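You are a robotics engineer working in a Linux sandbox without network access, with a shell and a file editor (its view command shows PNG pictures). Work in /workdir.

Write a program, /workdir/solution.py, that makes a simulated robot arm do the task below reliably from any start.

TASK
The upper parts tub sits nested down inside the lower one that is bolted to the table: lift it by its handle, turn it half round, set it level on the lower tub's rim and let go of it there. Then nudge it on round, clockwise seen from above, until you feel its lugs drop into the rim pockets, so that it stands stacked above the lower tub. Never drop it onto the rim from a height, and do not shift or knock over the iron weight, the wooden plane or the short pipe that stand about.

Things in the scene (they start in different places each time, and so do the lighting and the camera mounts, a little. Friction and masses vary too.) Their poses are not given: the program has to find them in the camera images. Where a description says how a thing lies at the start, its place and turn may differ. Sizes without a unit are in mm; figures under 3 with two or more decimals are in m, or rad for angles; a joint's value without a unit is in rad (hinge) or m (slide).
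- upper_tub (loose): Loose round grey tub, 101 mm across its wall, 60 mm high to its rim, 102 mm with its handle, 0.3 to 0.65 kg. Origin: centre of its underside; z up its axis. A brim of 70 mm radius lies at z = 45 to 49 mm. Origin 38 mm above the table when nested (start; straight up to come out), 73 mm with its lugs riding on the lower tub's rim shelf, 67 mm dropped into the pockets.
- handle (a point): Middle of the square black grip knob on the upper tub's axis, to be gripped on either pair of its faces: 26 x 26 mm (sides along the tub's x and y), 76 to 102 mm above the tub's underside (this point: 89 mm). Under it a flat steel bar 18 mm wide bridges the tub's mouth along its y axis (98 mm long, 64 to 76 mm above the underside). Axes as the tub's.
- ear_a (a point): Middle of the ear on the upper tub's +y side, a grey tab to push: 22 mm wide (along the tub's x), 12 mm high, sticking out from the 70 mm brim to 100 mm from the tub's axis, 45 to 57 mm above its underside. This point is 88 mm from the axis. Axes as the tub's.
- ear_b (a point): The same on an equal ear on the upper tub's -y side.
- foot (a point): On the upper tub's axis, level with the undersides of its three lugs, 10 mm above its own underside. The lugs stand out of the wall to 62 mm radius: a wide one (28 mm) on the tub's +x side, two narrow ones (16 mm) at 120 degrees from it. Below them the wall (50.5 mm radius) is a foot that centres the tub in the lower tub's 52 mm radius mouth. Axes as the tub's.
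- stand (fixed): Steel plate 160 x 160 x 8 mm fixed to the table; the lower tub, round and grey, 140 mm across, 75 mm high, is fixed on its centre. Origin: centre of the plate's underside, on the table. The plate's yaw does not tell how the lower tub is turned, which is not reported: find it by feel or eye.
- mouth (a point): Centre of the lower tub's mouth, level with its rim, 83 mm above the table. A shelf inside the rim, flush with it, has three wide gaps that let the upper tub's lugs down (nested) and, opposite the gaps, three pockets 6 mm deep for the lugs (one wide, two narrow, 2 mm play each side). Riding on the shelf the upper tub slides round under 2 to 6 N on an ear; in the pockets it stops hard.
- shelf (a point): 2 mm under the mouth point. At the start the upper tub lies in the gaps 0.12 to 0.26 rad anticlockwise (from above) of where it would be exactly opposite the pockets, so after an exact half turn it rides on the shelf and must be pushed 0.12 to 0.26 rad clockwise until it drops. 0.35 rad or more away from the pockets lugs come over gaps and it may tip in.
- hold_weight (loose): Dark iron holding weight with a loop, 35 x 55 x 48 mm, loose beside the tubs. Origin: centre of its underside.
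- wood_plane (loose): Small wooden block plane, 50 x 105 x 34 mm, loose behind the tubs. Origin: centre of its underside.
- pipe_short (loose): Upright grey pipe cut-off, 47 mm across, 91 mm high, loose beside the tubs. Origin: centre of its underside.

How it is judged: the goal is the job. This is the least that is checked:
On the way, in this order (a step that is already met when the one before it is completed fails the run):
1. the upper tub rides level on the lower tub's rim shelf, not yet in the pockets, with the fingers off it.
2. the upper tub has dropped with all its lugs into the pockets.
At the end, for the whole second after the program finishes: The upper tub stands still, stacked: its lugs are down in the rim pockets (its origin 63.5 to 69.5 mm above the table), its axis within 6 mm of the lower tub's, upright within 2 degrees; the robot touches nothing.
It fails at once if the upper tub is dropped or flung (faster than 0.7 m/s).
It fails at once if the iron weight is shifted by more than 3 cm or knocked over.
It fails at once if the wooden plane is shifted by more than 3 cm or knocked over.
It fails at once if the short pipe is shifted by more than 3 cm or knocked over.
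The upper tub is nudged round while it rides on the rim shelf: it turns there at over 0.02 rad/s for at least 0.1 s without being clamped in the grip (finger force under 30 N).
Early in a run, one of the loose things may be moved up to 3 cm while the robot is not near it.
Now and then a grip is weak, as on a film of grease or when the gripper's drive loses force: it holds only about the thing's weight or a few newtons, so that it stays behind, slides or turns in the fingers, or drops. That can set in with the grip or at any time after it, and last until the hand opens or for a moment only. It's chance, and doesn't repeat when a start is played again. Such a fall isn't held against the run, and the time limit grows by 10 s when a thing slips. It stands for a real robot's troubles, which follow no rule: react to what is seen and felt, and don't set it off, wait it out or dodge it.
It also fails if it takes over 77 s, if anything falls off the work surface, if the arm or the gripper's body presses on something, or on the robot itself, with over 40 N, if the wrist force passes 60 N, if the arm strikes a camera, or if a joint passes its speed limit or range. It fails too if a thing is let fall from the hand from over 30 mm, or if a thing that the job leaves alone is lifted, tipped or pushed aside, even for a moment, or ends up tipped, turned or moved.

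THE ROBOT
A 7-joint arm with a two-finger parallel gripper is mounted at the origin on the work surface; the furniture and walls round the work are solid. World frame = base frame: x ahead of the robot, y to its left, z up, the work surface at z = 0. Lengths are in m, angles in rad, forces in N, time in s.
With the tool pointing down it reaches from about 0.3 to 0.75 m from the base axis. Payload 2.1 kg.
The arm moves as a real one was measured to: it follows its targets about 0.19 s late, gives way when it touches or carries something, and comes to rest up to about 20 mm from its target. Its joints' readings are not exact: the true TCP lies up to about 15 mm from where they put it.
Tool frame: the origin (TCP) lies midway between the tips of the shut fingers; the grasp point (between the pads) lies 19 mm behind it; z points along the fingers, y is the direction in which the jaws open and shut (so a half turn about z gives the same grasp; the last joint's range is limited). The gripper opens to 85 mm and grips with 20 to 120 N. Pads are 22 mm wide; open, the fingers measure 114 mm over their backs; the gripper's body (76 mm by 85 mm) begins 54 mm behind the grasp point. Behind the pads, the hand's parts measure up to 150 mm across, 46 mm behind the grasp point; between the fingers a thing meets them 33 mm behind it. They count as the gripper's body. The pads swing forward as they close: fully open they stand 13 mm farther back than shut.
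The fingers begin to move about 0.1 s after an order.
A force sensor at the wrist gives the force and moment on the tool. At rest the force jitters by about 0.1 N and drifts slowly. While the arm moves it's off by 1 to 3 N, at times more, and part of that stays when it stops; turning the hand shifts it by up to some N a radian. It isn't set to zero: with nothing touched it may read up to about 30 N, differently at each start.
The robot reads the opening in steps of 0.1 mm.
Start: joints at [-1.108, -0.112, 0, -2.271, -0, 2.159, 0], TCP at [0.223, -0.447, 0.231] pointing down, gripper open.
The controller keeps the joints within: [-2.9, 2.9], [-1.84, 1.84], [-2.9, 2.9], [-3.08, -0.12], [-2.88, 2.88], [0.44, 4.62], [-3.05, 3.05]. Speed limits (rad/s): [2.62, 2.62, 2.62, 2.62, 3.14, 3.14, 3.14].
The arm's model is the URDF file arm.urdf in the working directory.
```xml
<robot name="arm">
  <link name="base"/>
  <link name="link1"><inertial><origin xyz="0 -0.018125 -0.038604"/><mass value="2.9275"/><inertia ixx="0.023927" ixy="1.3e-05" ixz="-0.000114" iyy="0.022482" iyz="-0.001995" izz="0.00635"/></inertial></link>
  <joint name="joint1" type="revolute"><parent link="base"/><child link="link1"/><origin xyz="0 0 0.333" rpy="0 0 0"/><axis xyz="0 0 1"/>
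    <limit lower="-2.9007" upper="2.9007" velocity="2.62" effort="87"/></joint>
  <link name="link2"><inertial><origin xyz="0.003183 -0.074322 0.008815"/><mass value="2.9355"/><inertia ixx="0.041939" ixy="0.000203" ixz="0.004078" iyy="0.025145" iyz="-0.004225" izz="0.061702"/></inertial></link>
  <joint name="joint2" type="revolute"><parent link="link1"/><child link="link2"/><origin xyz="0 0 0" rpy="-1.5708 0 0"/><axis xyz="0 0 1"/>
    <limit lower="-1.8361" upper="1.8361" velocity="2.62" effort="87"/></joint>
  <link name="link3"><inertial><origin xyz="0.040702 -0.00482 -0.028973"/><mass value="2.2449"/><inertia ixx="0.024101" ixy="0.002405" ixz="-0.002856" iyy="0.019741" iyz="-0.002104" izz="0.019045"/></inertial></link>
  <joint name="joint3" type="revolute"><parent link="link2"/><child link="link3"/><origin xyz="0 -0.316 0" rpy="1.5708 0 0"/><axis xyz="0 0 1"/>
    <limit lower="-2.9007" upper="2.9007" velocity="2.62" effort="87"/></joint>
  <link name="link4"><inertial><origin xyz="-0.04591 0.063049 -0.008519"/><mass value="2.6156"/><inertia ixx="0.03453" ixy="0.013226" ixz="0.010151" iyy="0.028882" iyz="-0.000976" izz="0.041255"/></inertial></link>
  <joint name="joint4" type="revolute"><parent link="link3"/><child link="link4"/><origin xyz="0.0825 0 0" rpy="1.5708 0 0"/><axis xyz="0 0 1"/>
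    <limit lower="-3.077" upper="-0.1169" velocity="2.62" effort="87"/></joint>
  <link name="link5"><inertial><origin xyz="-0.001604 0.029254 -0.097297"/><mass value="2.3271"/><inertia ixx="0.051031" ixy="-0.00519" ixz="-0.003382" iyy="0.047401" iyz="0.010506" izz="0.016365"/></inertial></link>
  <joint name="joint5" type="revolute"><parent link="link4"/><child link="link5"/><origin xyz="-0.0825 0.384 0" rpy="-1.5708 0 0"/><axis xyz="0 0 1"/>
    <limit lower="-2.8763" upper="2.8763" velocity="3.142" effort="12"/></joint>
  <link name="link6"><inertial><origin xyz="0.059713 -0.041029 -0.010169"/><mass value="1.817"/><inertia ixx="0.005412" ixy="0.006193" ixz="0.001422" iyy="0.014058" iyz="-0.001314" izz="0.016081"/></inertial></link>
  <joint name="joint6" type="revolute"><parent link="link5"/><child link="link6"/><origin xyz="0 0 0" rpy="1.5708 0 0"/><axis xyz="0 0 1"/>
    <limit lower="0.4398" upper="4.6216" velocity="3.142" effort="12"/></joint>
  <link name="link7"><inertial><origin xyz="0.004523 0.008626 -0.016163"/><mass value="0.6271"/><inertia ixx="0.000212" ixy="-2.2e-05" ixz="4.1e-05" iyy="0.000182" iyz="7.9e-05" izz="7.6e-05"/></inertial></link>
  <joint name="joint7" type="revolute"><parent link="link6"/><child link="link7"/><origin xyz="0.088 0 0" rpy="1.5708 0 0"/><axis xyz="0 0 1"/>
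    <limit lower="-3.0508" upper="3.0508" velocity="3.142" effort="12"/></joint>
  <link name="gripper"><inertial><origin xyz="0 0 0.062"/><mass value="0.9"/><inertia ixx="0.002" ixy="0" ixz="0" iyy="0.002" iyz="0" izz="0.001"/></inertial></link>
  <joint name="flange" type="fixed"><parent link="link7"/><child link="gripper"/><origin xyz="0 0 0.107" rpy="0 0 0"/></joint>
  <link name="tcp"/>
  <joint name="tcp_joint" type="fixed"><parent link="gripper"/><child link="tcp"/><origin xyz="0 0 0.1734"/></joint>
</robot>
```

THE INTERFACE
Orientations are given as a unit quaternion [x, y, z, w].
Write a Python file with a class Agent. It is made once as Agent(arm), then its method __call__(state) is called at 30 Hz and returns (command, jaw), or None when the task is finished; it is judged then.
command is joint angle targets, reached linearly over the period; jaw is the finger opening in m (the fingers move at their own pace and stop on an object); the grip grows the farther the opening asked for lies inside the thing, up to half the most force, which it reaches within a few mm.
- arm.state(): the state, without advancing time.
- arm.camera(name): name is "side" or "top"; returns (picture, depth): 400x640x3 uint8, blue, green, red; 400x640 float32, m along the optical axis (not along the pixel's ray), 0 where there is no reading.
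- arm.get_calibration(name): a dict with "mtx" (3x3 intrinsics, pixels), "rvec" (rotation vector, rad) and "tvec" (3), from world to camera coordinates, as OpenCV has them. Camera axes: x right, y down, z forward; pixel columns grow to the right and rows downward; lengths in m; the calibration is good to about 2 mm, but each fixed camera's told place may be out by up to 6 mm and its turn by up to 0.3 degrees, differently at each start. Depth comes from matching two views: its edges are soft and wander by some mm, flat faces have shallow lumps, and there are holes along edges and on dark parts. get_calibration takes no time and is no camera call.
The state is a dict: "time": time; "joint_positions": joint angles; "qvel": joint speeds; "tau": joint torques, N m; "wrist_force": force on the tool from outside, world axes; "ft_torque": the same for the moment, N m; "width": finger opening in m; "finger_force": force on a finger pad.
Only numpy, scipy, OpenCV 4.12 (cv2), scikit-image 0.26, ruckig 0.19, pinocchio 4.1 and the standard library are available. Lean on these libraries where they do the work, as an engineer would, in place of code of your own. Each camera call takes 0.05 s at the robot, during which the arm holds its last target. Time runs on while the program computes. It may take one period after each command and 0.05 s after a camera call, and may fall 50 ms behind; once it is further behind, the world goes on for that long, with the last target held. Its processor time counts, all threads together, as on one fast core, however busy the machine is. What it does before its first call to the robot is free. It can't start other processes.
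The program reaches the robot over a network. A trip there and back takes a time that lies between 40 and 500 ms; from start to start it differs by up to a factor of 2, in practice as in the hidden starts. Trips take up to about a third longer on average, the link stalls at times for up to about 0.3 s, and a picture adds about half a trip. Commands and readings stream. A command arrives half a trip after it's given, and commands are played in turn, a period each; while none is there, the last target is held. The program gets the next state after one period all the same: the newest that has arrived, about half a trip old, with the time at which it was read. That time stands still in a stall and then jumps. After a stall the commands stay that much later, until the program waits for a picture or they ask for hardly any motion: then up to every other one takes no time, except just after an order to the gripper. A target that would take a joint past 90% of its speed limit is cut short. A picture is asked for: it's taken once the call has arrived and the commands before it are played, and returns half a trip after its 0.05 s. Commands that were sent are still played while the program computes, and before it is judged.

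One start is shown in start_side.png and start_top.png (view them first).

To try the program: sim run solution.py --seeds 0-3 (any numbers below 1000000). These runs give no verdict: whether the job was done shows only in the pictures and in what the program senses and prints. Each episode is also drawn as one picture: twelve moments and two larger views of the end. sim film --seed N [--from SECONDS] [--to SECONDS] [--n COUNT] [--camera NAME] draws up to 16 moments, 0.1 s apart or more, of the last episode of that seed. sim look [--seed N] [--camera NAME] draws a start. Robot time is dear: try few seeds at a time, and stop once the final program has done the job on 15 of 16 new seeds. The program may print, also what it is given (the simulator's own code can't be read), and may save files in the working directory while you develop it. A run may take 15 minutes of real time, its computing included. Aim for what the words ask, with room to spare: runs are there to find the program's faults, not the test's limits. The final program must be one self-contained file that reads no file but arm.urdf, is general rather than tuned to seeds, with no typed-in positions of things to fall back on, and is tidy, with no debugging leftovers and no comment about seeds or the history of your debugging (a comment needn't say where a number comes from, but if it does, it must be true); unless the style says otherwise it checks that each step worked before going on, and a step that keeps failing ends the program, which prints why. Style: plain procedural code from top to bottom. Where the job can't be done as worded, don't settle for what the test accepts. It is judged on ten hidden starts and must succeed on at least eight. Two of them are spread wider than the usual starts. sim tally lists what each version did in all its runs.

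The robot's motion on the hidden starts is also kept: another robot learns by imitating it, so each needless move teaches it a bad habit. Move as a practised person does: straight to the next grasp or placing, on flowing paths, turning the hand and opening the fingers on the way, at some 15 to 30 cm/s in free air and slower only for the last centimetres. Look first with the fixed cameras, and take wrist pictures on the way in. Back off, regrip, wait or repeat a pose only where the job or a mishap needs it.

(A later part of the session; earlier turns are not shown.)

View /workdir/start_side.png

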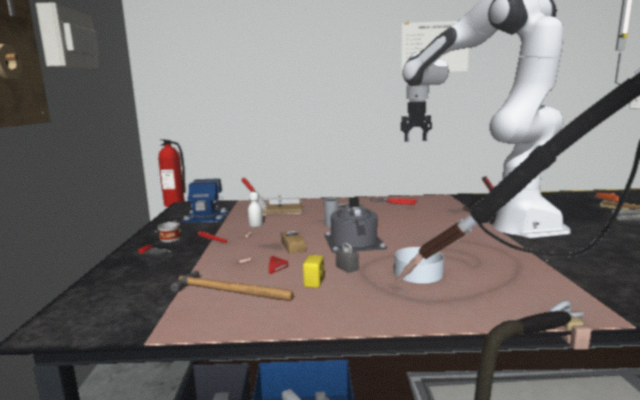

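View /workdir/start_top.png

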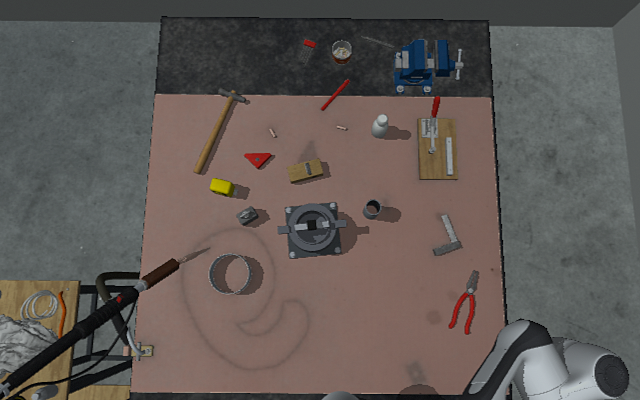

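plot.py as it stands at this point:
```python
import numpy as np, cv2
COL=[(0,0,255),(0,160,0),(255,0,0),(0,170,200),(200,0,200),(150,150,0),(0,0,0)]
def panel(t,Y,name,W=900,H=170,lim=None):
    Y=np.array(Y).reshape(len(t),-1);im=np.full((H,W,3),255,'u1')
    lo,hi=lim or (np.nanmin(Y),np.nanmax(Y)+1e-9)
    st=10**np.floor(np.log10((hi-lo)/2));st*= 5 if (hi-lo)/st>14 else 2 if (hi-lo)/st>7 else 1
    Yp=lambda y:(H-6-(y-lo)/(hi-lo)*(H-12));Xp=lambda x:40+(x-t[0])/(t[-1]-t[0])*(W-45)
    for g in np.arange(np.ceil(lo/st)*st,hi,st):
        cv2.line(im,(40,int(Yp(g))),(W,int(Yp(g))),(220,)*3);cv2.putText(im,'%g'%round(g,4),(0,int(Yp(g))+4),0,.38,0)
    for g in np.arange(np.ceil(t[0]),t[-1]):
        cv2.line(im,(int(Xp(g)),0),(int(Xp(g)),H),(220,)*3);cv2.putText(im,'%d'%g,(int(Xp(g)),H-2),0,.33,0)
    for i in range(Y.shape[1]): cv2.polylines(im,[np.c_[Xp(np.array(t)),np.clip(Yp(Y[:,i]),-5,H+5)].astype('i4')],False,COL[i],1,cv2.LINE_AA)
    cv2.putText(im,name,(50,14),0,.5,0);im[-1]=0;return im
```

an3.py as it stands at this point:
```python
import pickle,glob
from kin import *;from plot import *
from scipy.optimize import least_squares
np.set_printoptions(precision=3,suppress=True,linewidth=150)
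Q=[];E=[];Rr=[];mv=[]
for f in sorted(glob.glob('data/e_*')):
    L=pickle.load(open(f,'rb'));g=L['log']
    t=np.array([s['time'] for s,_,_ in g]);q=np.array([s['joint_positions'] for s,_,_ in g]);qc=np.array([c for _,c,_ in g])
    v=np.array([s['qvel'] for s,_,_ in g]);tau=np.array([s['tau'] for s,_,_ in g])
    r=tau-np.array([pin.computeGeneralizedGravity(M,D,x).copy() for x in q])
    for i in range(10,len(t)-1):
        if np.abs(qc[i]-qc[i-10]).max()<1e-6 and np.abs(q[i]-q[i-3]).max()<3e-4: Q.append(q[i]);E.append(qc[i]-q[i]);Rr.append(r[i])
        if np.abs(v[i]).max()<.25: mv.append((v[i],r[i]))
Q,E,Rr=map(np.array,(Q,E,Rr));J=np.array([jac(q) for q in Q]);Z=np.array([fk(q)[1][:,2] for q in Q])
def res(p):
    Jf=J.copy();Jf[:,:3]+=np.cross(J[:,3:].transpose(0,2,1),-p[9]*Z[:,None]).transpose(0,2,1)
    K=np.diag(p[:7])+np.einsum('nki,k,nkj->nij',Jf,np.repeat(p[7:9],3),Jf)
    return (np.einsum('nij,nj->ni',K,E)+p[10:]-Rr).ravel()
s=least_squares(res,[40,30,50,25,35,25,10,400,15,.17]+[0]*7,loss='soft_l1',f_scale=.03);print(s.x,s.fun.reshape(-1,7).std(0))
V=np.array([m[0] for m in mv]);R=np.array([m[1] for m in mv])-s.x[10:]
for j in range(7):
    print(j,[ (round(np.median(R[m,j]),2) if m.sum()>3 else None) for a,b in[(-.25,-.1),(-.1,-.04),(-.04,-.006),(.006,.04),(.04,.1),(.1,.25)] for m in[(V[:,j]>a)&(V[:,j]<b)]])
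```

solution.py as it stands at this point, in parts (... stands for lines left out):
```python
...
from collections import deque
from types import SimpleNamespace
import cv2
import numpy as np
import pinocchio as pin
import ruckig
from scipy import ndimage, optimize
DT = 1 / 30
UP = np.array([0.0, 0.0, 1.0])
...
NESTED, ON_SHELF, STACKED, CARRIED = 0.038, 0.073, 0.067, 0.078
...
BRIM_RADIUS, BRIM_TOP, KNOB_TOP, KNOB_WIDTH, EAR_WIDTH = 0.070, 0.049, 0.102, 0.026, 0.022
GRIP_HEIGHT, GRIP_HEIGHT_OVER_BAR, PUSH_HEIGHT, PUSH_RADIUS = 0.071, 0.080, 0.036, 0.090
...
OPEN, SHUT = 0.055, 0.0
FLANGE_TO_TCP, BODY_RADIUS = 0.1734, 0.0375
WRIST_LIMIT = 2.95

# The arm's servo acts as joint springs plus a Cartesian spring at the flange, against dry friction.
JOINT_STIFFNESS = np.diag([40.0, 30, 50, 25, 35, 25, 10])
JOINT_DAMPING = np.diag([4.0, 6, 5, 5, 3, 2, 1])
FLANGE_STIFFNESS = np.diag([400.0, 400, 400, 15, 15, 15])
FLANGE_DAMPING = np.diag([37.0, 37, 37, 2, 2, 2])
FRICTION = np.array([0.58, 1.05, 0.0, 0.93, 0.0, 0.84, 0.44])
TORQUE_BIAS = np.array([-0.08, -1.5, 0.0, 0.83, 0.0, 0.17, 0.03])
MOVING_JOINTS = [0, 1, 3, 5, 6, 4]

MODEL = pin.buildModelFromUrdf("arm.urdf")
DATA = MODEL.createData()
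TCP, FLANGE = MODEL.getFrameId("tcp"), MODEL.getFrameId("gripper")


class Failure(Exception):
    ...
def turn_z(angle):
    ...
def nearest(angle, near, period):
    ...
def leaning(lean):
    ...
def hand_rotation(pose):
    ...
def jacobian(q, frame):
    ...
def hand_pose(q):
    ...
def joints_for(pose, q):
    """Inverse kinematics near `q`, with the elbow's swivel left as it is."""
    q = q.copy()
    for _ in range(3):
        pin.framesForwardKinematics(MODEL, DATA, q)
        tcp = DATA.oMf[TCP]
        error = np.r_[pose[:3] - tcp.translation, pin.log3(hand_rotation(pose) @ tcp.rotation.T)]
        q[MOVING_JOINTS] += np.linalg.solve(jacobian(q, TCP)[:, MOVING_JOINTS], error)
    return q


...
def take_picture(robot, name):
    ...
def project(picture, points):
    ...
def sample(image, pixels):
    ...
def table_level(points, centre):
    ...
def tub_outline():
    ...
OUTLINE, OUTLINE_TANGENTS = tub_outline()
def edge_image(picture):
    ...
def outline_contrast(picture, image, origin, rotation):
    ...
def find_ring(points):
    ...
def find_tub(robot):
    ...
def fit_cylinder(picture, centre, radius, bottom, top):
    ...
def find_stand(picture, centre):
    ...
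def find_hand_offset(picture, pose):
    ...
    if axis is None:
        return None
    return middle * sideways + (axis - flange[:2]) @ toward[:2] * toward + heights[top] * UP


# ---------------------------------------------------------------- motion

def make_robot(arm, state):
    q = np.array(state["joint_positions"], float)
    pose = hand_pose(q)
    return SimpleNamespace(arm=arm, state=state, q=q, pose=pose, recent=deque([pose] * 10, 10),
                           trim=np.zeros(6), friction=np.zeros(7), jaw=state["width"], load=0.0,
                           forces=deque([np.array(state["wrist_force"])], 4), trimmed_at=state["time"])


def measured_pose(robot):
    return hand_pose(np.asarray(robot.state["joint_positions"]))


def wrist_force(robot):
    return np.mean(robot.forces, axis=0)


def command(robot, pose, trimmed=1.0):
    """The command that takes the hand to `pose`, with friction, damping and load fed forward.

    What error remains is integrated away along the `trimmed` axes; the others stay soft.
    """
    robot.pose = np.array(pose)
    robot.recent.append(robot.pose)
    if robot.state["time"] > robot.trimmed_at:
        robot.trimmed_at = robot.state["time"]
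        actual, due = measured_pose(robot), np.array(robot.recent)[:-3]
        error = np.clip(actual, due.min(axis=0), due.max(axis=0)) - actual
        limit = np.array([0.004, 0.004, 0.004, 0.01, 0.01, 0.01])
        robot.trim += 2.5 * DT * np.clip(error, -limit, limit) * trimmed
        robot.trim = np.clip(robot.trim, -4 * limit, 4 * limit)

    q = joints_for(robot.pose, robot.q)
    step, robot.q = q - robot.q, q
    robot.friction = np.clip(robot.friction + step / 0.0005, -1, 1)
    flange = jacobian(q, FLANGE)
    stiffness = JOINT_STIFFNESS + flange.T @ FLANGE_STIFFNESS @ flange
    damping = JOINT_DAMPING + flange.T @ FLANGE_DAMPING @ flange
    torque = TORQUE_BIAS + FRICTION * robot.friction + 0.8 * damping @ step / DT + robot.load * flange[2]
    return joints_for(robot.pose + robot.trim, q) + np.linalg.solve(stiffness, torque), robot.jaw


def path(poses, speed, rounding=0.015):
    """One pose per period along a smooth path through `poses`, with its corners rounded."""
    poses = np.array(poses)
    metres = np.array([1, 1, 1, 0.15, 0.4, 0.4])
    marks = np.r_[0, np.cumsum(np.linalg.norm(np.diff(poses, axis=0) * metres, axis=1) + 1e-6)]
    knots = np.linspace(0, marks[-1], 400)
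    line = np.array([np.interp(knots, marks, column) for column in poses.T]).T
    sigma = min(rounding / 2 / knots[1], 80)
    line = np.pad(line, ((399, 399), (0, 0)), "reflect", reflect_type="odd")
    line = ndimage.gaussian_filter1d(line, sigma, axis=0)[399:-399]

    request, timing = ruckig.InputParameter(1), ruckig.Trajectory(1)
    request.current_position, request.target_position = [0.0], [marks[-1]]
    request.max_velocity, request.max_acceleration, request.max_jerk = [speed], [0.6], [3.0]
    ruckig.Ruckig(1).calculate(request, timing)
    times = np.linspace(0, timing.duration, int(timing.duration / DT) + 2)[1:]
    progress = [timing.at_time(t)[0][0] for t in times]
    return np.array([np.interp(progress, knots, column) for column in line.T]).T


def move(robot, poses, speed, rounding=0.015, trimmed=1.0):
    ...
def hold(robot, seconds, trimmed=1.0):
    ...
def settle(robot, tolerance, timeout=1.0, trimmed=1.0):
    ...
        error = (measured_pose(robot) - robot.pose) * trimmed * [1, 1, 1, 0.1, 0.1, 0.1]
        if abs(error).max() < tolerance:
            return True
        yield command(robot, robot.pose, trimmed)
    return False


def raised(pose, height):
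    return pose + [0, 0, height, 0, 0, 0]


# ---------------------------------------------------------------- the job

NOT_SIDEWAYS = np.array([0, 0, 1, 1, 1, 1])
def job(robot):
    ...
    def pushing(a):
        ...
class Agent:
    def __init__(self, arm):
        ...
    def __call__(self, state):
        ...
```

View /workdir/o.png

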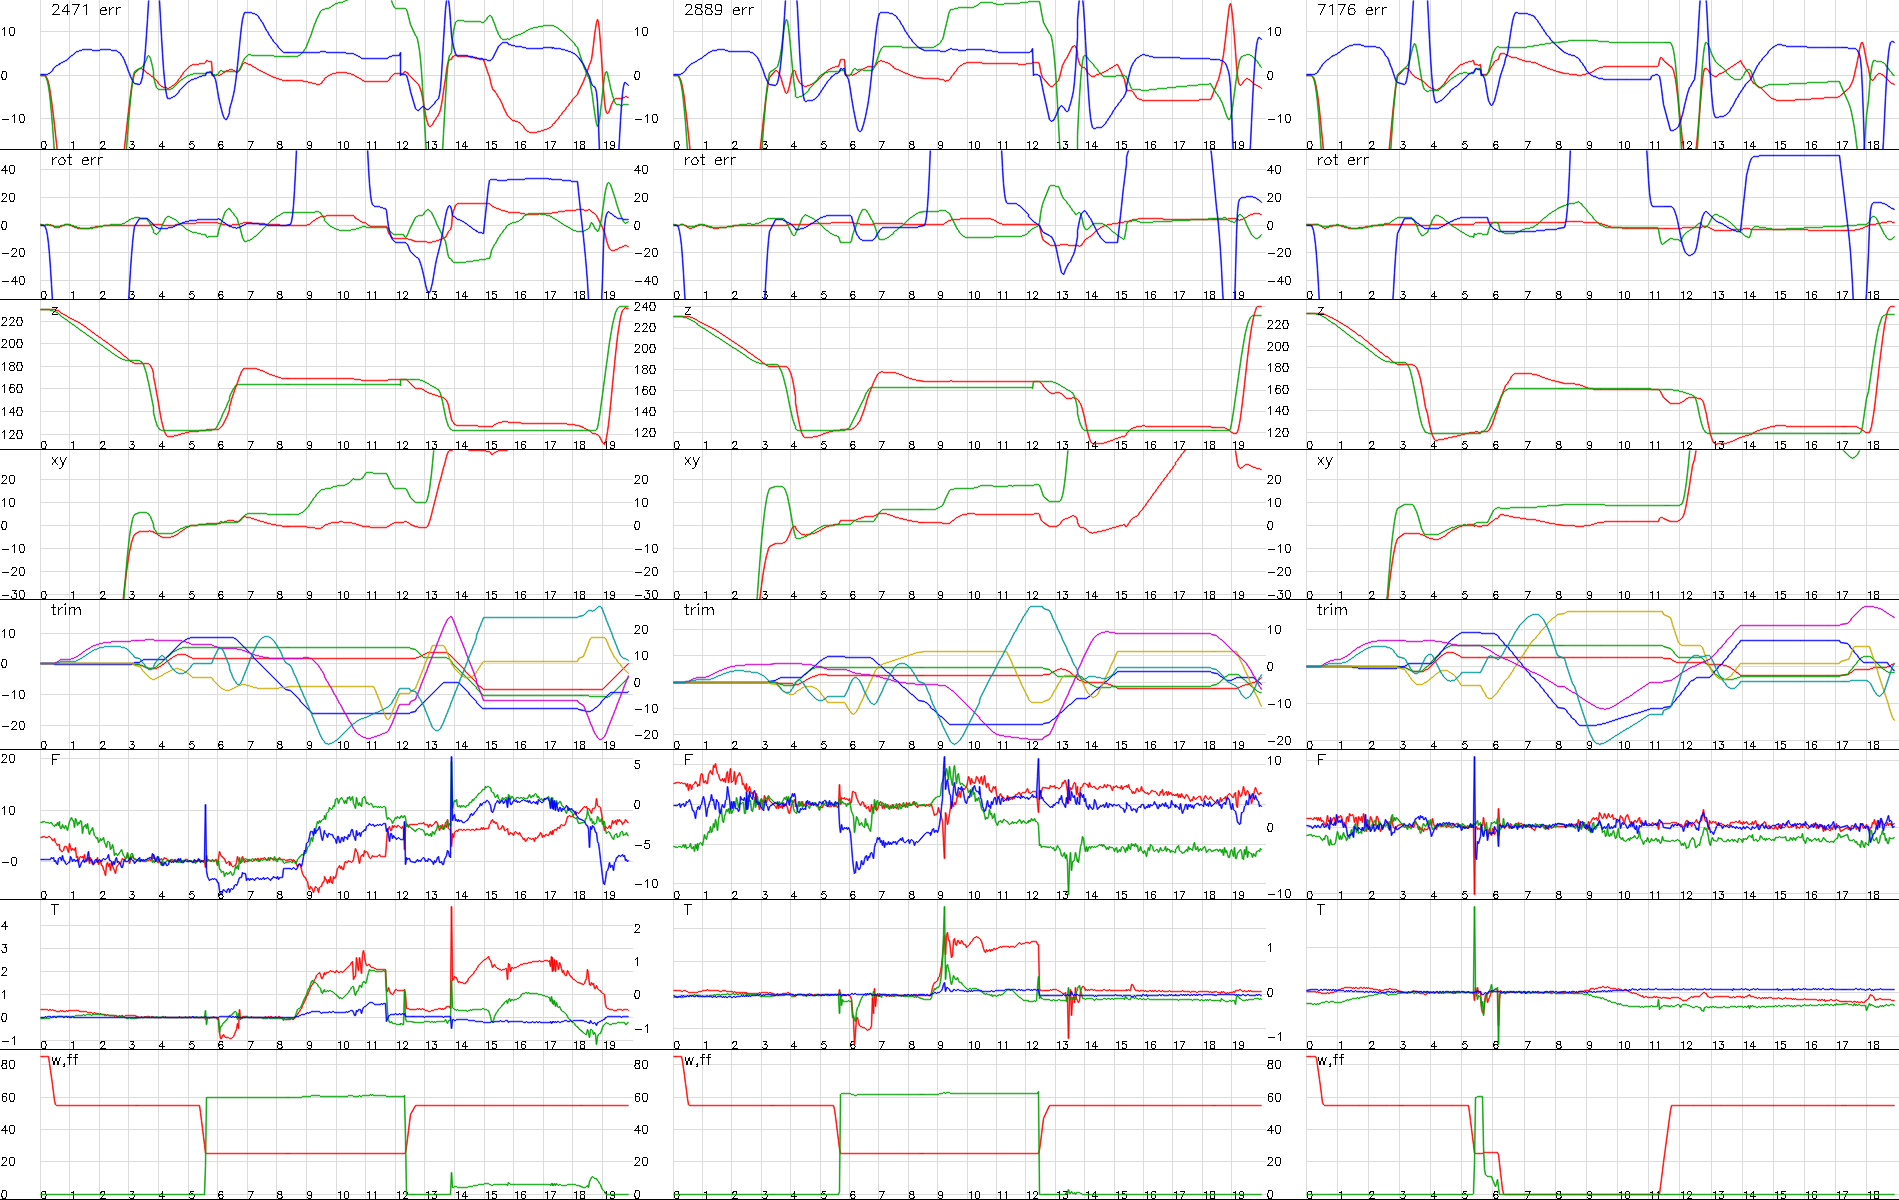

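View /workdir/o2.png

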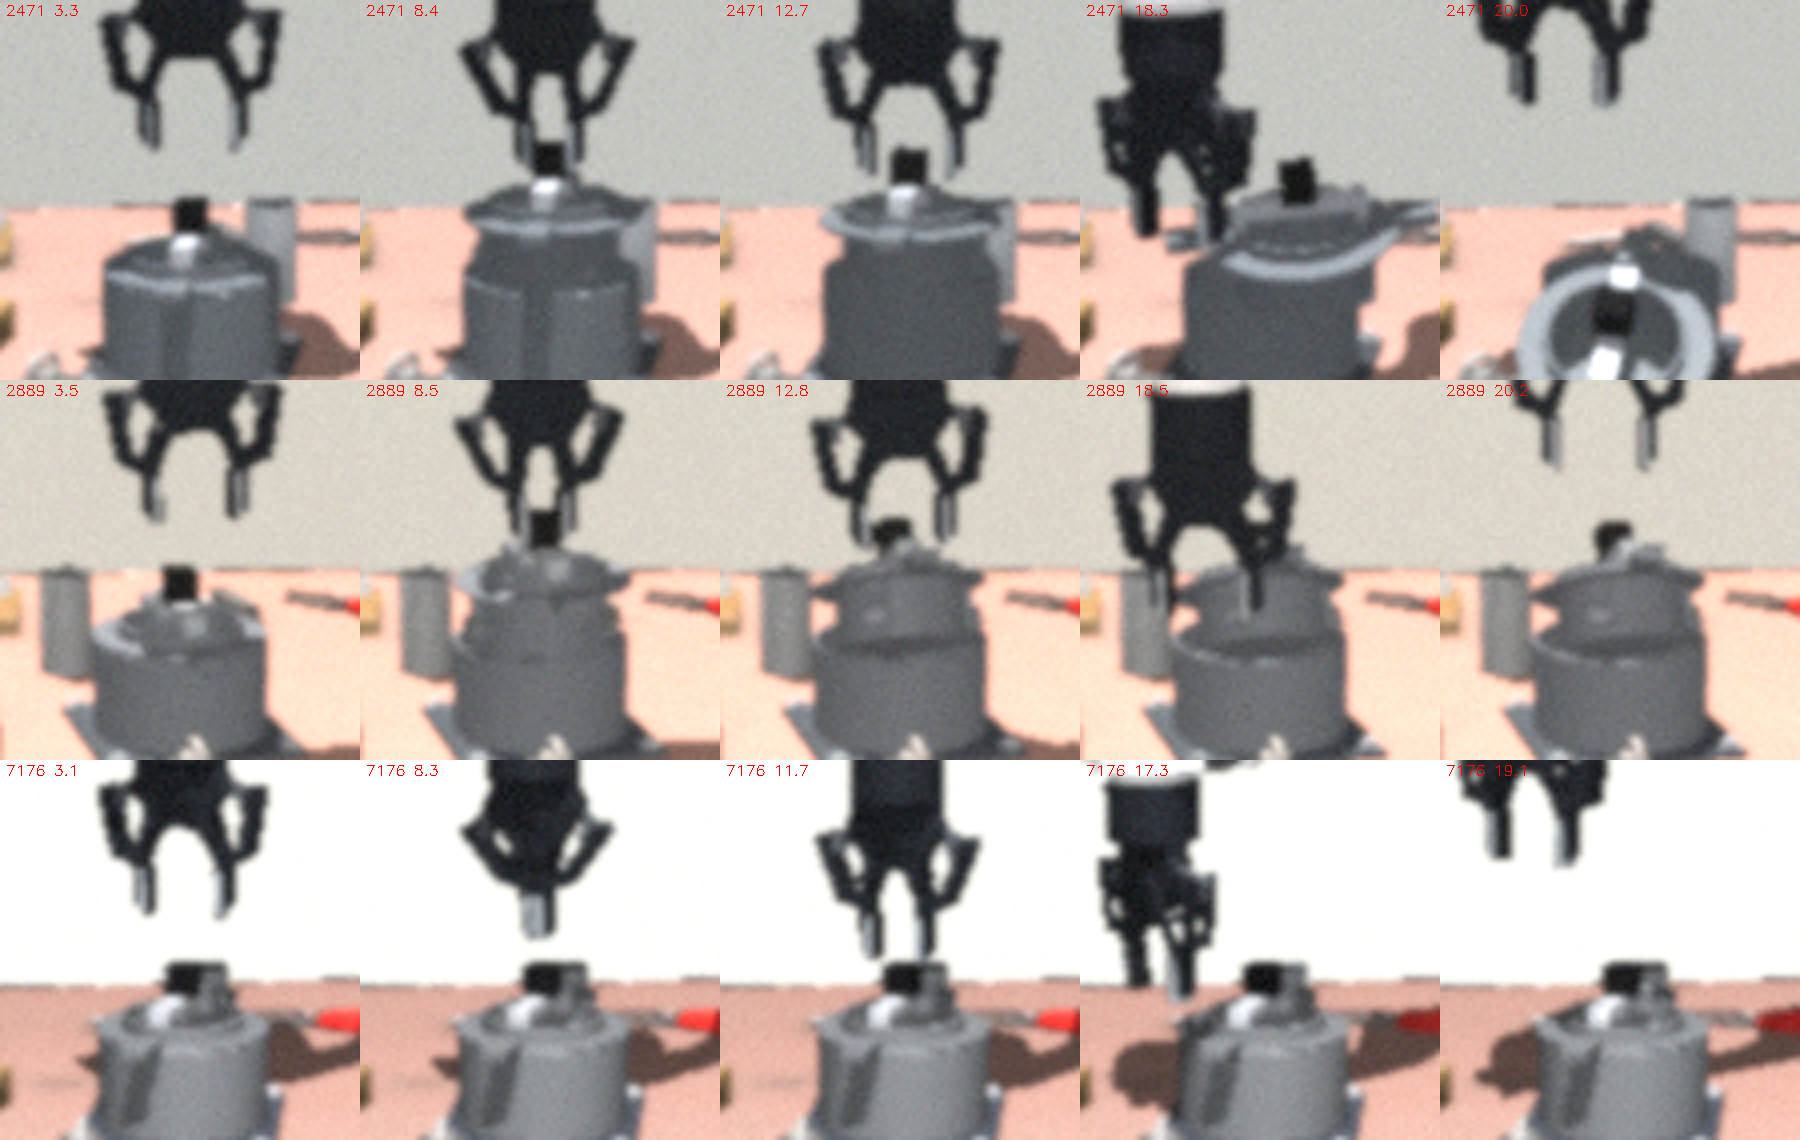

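```bash
cd /workdir; cat > an5.py <<'E'
import pickle,glob
from solution import *;from plot import *
from scipy.signal import savgol_filter
np.set_printoptions(precision=3,suppress=True,linewidth=150)
b=np.array([-.01,.021,.03,-.133,-.011,-.037,-.033])
X=[];ps=[]
for f in sorted(glob.glob('data/e_*'))+['data/r_7176.pkl','data/r_2889.pkl','data/r_2471.pkl']:
    g=pickle.load(open(f,'rb'))['log']
    if 'r_' in f: g=[x for x in g if x[0]['time']<5.2 or ('7176' in f and x[0]['time']>6.5)]
    A=lambda k:np.array([x[0][k] for x in g]);t,q,v,tau=A('time'),A('joint_positions'),A('qvel'),A('tau');qc=np.array([x[1] for x in g])
    r=tau-np.array([pin.computeGeneralizedGravity(MODEL,DATA,x).copy() for x in q])-b
    J=np.array([jacobian(x,FLANGE) for x in q]);K=JOINT_STIFFNESS+J.transpose(0,2,1)@FLANGE_STIFFNESS@J;Dm=JOINT_DAMPING+J.transpose(0,2,1)@FLANGE_DAMPING@J
    n=np.arange(len(t));best=[]
    for ds in(.8,1,1.2):
      for d in np.arange(2,10,.25):
        for fl in (0.01,.5,1,2):
            from scipy.signal import lfilter
            al=np.exp(-1/fl);qf=lfilter([1-al],[1,-al],qc-qc[0],axis=0)+qc[0]
            qd=np.array([np.interp(n-d,n,c) for c in qf.T]).T
            e=np.einsum('nij,nj->ni',K,qd-q)-ds*np.einsum('nij,nj->ni',Dm,v)-r
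            best.append((np.abs(e[15:80]).mean().round(3),ds,d,fl))
    print(f,sorted(best)[:3], t[:3])
    a=np.gradient(v,axis=0)*30
    dyn=np.array([pin.rnea(MODEL,DATA,*x).copy() for x in zip(q,v,a)])
    ok=ndimage.minimum_filter1d((np.abs(np.r_[np.diff(t),0]-1/30)<.005).astype(int),5)>0
    X.append((q[ok],v[ok],a[ok],(tau-b-dyn)[ok]))
q,v,a,r=[np.vstack(x) for x in zip(*X)]
ims=[]
for j in range(7):
    m=np.abs(v[:,j])>.008
    im=np.full((400,470,3),255,'u1');cv2.line(im,(0,200),(470,200),(200,)*3);cv2.line(im,(235,0),(235,400),(200,)*3)
    if m.sum()>10:
        Am=np.c_[np.ones(m.sum()),np.sign(v[m,j]),v[m,j],a[m,j]]
        s=optimize.least_squares(lambda p:Am@p-r[m,j],np.zeros(4),loss='soft_l1',f_scale=.05);print(j,m.sum(),s.x,s.fun.std())
        for x,y in zip(v[:,j],r[:,j]-s.x[3]*a[:,j]): cv2.circle(im,(int(235+np.arcsinh(x/.02)*45),int(200-y*65)),1,(0,0,0))
    ims.append(im)
cv2.imwrite('o.png',np.vstack([np.hstack(ims[:4]),np.hstack(ims[4:]+[im*0])]))
E
python3 an5.py | sed 's/np.float64//g'
```

View /workdir/o.png

```text
data/e_0.5286.pkl [((0.109), 1, (5.25), 1), ((0.114), 1, (5.75), 0.5), ((0.115), 1, (4.25), 2)] [0.    0.342 0.375]
data/e_0.5498.pkl [((0.115), 1, (4.5), 1), ((0.121), 1, (5.0), 0.5), ((0.126), 1, (5.0), 0.01)] [0.    0.275 0.308]
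data/e_0.5581.pkl [((0.111), 1, (5.0), 1), ((0.114), 1, (5.5), 0.5), ((0.122), 1, (5.5), 0.01)] [0.    0.308 0.342]
data/r_7176.pkl [((0.11), 1, (5.5), 1), ((0.11), 1, (6.0), 0.01), ((0.123), 1, (4.5), 2)] [0.    0.167 0.2  ]
data/r_2889.pkl [((0.106), 1, (5.0), 1), ((0.106), 1, (5.5), 0.01), ((0.116), 1, (4.0), 2)] [0.    0.15  0.183]
data/r_2471.pkl [((0.11), 1, (4.5), 1), ((0.11), 1, (5.0), 0.01), ((0.123), 1, (3.5), 2)] [0.    0.142 0.175]
0 754 [-0.124  0.766 -0.229  0.174] 0.04409791591846244
1 835 [-1.295  0.942  0.437  0.355] 0.24614262487515362
2 123 [-0.165  0.738 -4.397  0.229] 0.08340043454652118
3 914 [ 0.819  1.001 -0.054  0.051] 0.10280978182629362
4 20 [ 0.124  0.834 -0.959  0.163] 0.014087874192605373
5 712 [0.168 0.74  0.221 0.047] 0.10990027478128647
6 999 [ 0.042  0.454 -0.043  0.03 ] 0.015720295279402913
```

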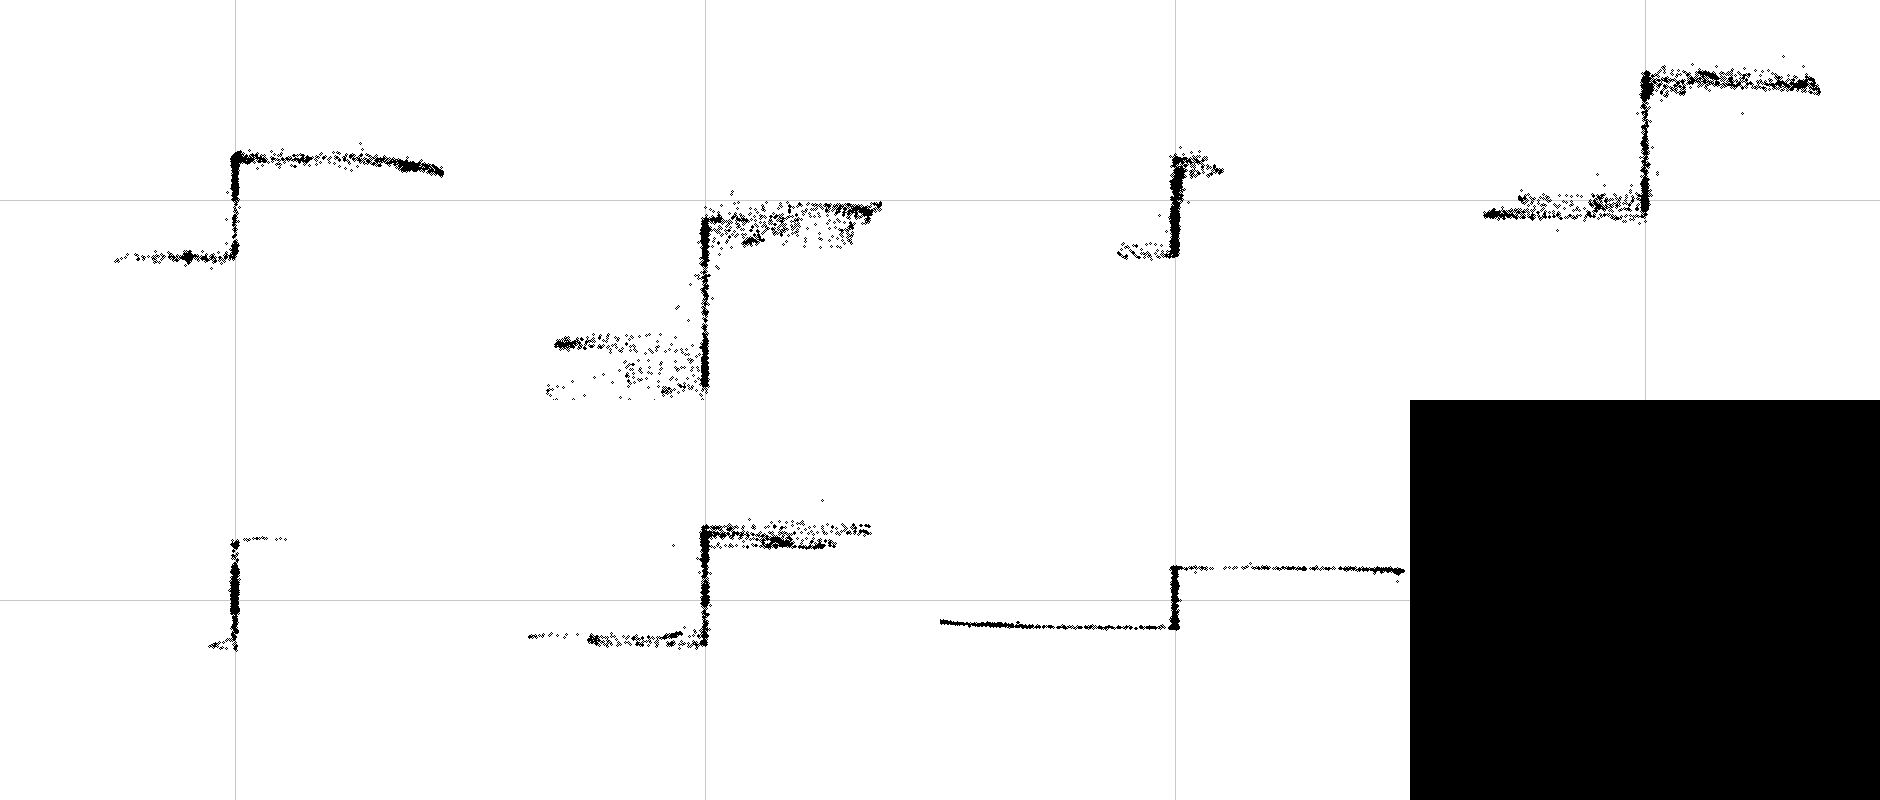

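```bash
cd /workdir; cat >> an5.py <<'E'
run=np.concatenate([np.full(len(x[0]),i) for i,x in enumerate(X)])
ims=[]
for j in(1,3,5):
    m=np.abs(v[:,j])>.008
    Am=np.c_[np.ones(len(q)),np.sign(v[:,j]),v[:,j],a[:,j],q[:,[1,3,5]]-[.2,-2.1,2.3],np.sign(v[:,j])*(q[:,1]-.2)]
    s=optimize.least_squares(lambda p:Am[m]@p-r[m,j],np.zeros(8),loss='soft_l1',f_scale=.05);print(j,s.x,s.fun.std())
    row=[]
    for k in(1,3,5,6):
        im=np.full((330,470,3),255,'u1');x=(q[:,k]-q[:,k].min())/np.ptp(q[:,k])
        for xx,y,ru in zip(x[m],r[m,j]-s.x[3]*a[m,j]-r[m,j].mean(),run[m]): cv2.circle(im,(int(10+450*xx),int(165-y*80)),1,COL[ru])
        im[:,-1]=0;im[-1]=0;row.append(im)
    ims.append(np.hstack(row))
cv2.imwrite('o.png',np.vstack(ims))
E
python3 an5.py | tail -3
```

View /workdir/o.png

```text
1 [-1.642  1.161  0.069  0.211  0.822 -2.297 -1.308  0.326] 0.061699233597704836
3 [ 0.915  0.949 -0.036  0.129 -1.381  1.986  0.967 -0.125] 0.07202565031827372
5 [ 0.247  0.844 -0.043  0.063 -1.631  2.059  2.167  0.026] 0.0768805963028022
```

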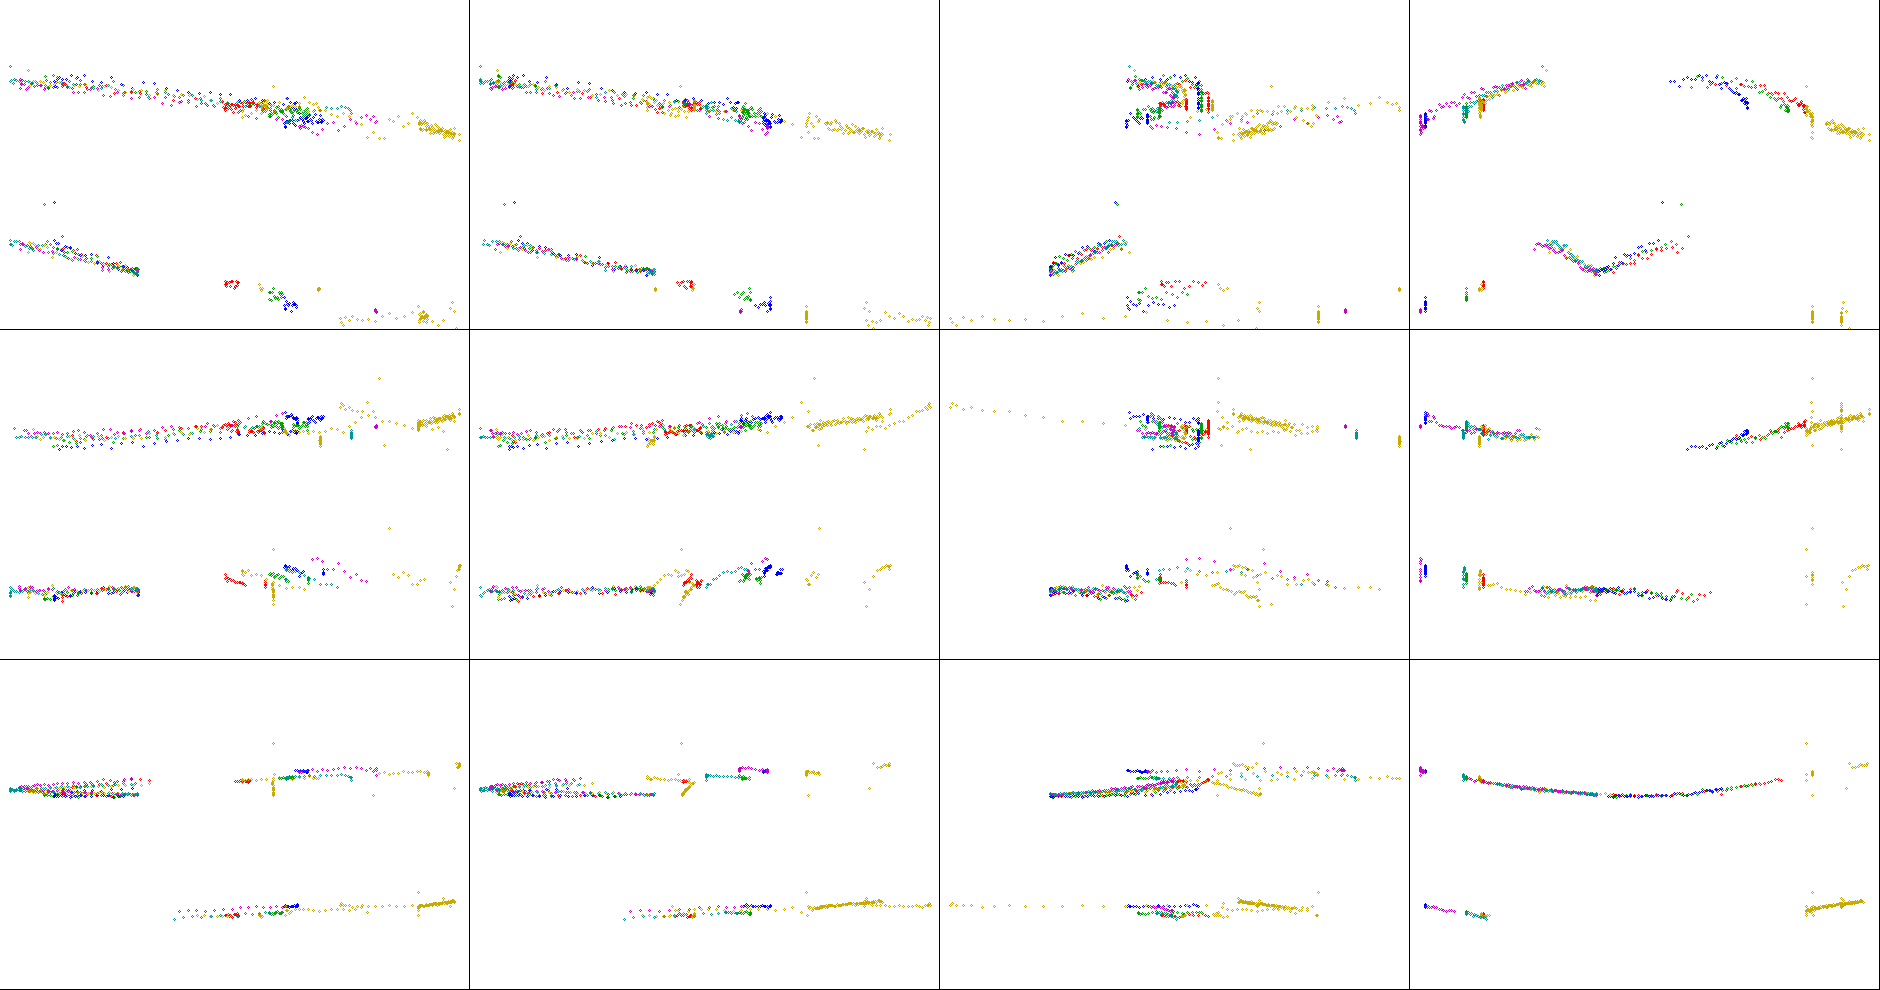

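```bash
cd /workdir; cat >> an5.py <<'E'
r=r+b
Jt=np.array([jacobian(x,FLANGE) for x in q])
def reg(x):
    pin.computeJointTorqueRegressor(MODEL,DATA,x,np.zeros(7),np.zeros(7));return DATA.jointTorqueRegressor.copy()
Y=np.array([reg(x) for x in q]);mm=np.abs(v)>.008
for name,cols in(('hand',[60,61,62,63]),('mass',[60]),('hand+',[60,61,62,63,30,11,12])):
    f=lambda p:(p[:7]+p[7:14]*np.sign(v)+p[14:21]*a+Y[:,:,cols]@p[21:]+b-r)
    s=optimize.least_squares(lambda p:f(p)[mm],np.zeros(21+len(cols)),loss='soft_l1',f_scale=.05)
    print(name,s.x[:7],s.x[7:14],s.x[14:21],s.x[21:],np.array([f(s.x)[mm[:,j],j].std() for j in range(7)]),sep='\n  ')
E
python3 an5.py | tail -18
```

```text
hand
  [-0.164 -0.026 -0.147 -0.3    0.07  -0.044  0.044]
  [0.719 1.146 0.656 0.939 0.739 0.846 0.427]
  [0.176 0.212 0.202 0.079 0.167 0.058 0.03 ]
  [ 0.278 -0.022  0.007  0.048]
  [0.07  0.075 0.085 0.049 0.012 0.059 0.029]
mass
  [-0.164  0.859 -0.159 -1.059  0.121 -0.21   0.044]
  [0.719 1.104 0.657 1.016 0.822 0.755 0.426]
  [0.176 0.184 0.243 0.053 0.177 0.048 0.031]
  [0.438]
  [0.07  0.087 0.085 0.116 0.014 0.111 0.029]
hand+
  [-0.164  0.44  -0.14  -0.61   0.069 -0.106  0.044]
  [0.719 1.143 0.713 0.94  0.737 0.848 0.427]
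  [0.176 0.214 0.182 0.082 0.167 0.058 0.03 ]
  [ 0.351 -0.022  0.007  0.051 90.681 -7.471 28.679]
  [0.07  0.075 0.061 0.049 0.012 0.059 0.029]
```

```bash
cd /workdir; python3 - <<'E'
import re
s=open('solution.py').read()
a=s.index('FRICTION = ');b=s.index('MOVING_JOINTS')
s=s[:a]+'''FRICTION = np.array([0.68, 1.12, 0.66, 0.92, 0.74, 0.82, 0.43])
ROTOR_INERTIA = np.array([0.18, 0.21, 0.2, 0.08, 0.17, 0.06, 0.03])
# What the servo's own gravity compensation leaves over: constant torques and a share of the hand.
TORQUE_BIAS = np.array([-0.13, -0.03, -0.15, -0.3, 0.07, -0.04, 0.04])
SPARE_MASS, SPARE_MASS_CENTRE = 0.278, np.array([-0.079, 0.025, 0.066])
'''+s[b:]
a=s.index('def make_robot');b=s.index('def path(')
s=s[:a]+'''def make_robot(arm, state):
    q = np.array(state["joint_positions"], float)
    return SimpleNamespace(arm=arm, state=state, pose=hand_pose(q), q=q, speed=np.zeros(7),
                           recent=deque([q], 9), jaw=state["width"], load=0.0, forces=deque([], 4))


def measured_pose(robot):
    return hand_pose(np.asarray(robot.state["joint_positions"]))


def wrist_force(robot):
    return np.mean(robot.forces, axis=0)


def command(robot, pose, yielding=False):
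    """The command that takes the hand to `pose`.

    The target is offset so that the servo's springs supply the torque that the motion needs.
    A `yielding` hand keeps only its height and orientation, and stays wherever it is led sideways.
    """
    robot.pose = np.array(pose)
    q = joints_for(robot.pose, robot.q)
    speed = (q - robot.q) / DT
    acceleration = (speed - robot.speed) / DT
    if yielding:
        robot.pose[:2] += 0.15 * (measured_pose(robot)[:2] - robot.pose[:2])
        led = joints_for(robot.pose, q) - q
        robot.recent = deque(np.array(robot.recent) + led, robot.recent.maxlen)
        q = q + led
    robot.q, robot.speed = q, speed
    robot.recent.append(q)

    # A joint at rest is helped over its friction towards the targets that are due by now.
    actual, due = np.asarray(robot.state["joint_positions"]), np.array(robot.recent)
    error = np.clip(actual, due.min(axis=0), due.max(axis=0)) - actual
    sliding = np.clip(np.clip(speed / 0.004, -1, 1) + np.clip(error / 0.002, -1, 1) * (abs(speed) < 0.004), -1, 1)

    flange = jacobian(q, FLANGE)
    weight = 9.81 * SPARE_MASS * UP
    carried = np.r_[weight + robot.load * UP, np.cross(hand_rotation(pose) @ SPARE_MASS_CENTRE, weight)]
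    inertial = pin.rnea(MODEL, DATA, q, speed, acceleration) - pin.computeGeneralizedGravity(MODEL, DATA, q)
    torque = (TORQUE_BIAS + FRICTION * sliding + inertial + ROTOR_INERTIA * acceleration + flange.T @ carried
              + (JOINT_DAMPING + flange.T @ FLANGE_DAMPING @ flange) @ speed)
    return q + np.linalg.solve(JOINT_STIFFNESS + flange.T @ FLANGE_STIFFNESS @ flange, torque), robot.jaw


'''+s[b:]
s=s.replace('''    sigma = min(rounding / 2 / knots[1], 80)''','''    sigma = min(rounding / 2 / knots[1], 80)''')
a=s.index('def move(');b=s.index('def raised')
s=s[:a]+'''def move(robot, poses, speed, rounding=0.015):
    for pose in path([robot.pose, *poses], speed, rounding):
        yield command(robot, pose)


def hold(robot, seconds, yielding=False):
    for _ in range(round(seconds / DT)):
        yield command(robot, robot.pose, yielding)


def settle(robot, yielding=False):
    """Wait, for a second at most, until the hand has caught up with its target and is still."""
    for _ in range(round(1.0 / DT)):
        near = np.linalg.norm((measured_pose(robot) - robot.pose)[:4] * [1, 1, 1, 0.15]) < 0.004
        if near and abs(np.asarray(robot.state["qvel"])).max() < 0.03:
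            return
        yield command(robot, robot.pose, yielding)


'''+s[b:]
open('solution.py','w').write(s)
E
cat > osim.py <<'E'
from solution import *;from plot import *
def run(gen,delay,seed,W=0):
    rng=np.random.default_rng(seed);D=MODEL.createData()
    q=np.array([-1.108,-0.109,0,-2.27,0,2.159,0]);v=np.zeros(7);be=rng.normal(0,.06,7);fr=FRICTION*(1.02+rng.normal(0,.03,7))
    st=lambda t:dict(time=t,joint_positions=q.copy(),qvel=v.copy(),width=.05,wrist_force=np.zeros(3))
    r=make_robot(None,st(0));Q=[q.copy()]*(delay+1);log=[];r.W=0
    for k,(c,_) in enumerate(gen(r)):
        Q.append(c);n=16;h=DT/n
        J=jacobian(q,FLANGE);K=JOINT_STIFFNESS+J.T@FLANGE_STIFFNESS@J;Dm=JOINT_DAMPING+J.T@FLANGE_DAMPING@J
        Mm=pin.crba(MODEL,D,q);Mm=np.triu(Mm)+np.triu(Mm,1).T+np.diag(ROTOR_INERTIA)+h*Dm;Mi=np.linalg.inv(Mm)
        w=9.81*SPARE_MASS*UP;ex=J.T@np.r_[w+r.W*UP,np.cross(hand_rotation(hand_pose(q))@SPARE_MASS_CENTRE,w)]+TORQUE_BIAS+be+pin.nonLinearEffects(MODEL,D,q,v)-pin.computeGeneralizedGravity(MODEL,D,q)
        f=np.zeros(7)
        for i in range(n):
            qd=Q[k]+(Q[k+1]-Q[k])*(i+1)/n
            v=v+h*Mi@(K@(qd-q)-Dm@v-ex+f)
            for _ in range(4):
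                for j in range(7):
                    nf=min(max(f[j]-v[j]/Mi[j,j]/h,-fr[j]),fr[j]);v=v+h*Mi[:,j]*(nf-f[j]);f[j]=nf
            q=q+h*v
        r.state=st(k*DT);log.append((hand_pose(q),r.pose.copy(),(c-Q[-2])/DT))
    p,ref,cv=map(np.array,zip(*log));t=np.arange(len(p))*DT
    e=p-np.vstack([ref[:1]]*delay+[ref[:-delay]]);P=lambda *a,**k:panel(t,*a,W=640,H=220,**k)
    return np.vstack([P(e[:,:3]*1e3,'err',lim=(-8,8)),P(e[:,[4,5,3]]*1e3,'rot',lim=(-25,25)),P(np.c_[p[:,2],ref[:,2]],'z'),P(cv,'cmd speed')])
def gen(r):
    h=np.array([.55,.04,.185,1.3,0,0])
    yield from move(r,[h],.3);yield from settle(r)
    g=h+[.004,-.01,-.065,0,0,0]
    yield from move(r,[raised(g,.04),g],.15);yield from settle(r);yield from hold(r,.5,True)
    r.W=5;r.load=4.5
    for p in path([r.pose,raised(r.pose,.04)],.06): yield command(r,np.r_[r.pose[:2],p[2:]],True)
    yield from hold(r,.6,True)
    for p in path([r.pose,r.pose-[0,0,0,np.pi,0,0]],.22): yield command(r,np.r_[r.pose[:2],p[2:]],True)
    yield from hold(r,.6,True);r.W=r.load=0
    g=r.pose+[.01,.09,0,0,0,0]
    yield from move(r,[g,raised(g,-.035)],.15);yield from hold(r,1)
if __name__=='__main__': cv2.imwrite('o.png',np.hstack([run(gen,d,d) for d in(5,7,14)]))
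E
python3 osim.py
```

View /workdir/o.png

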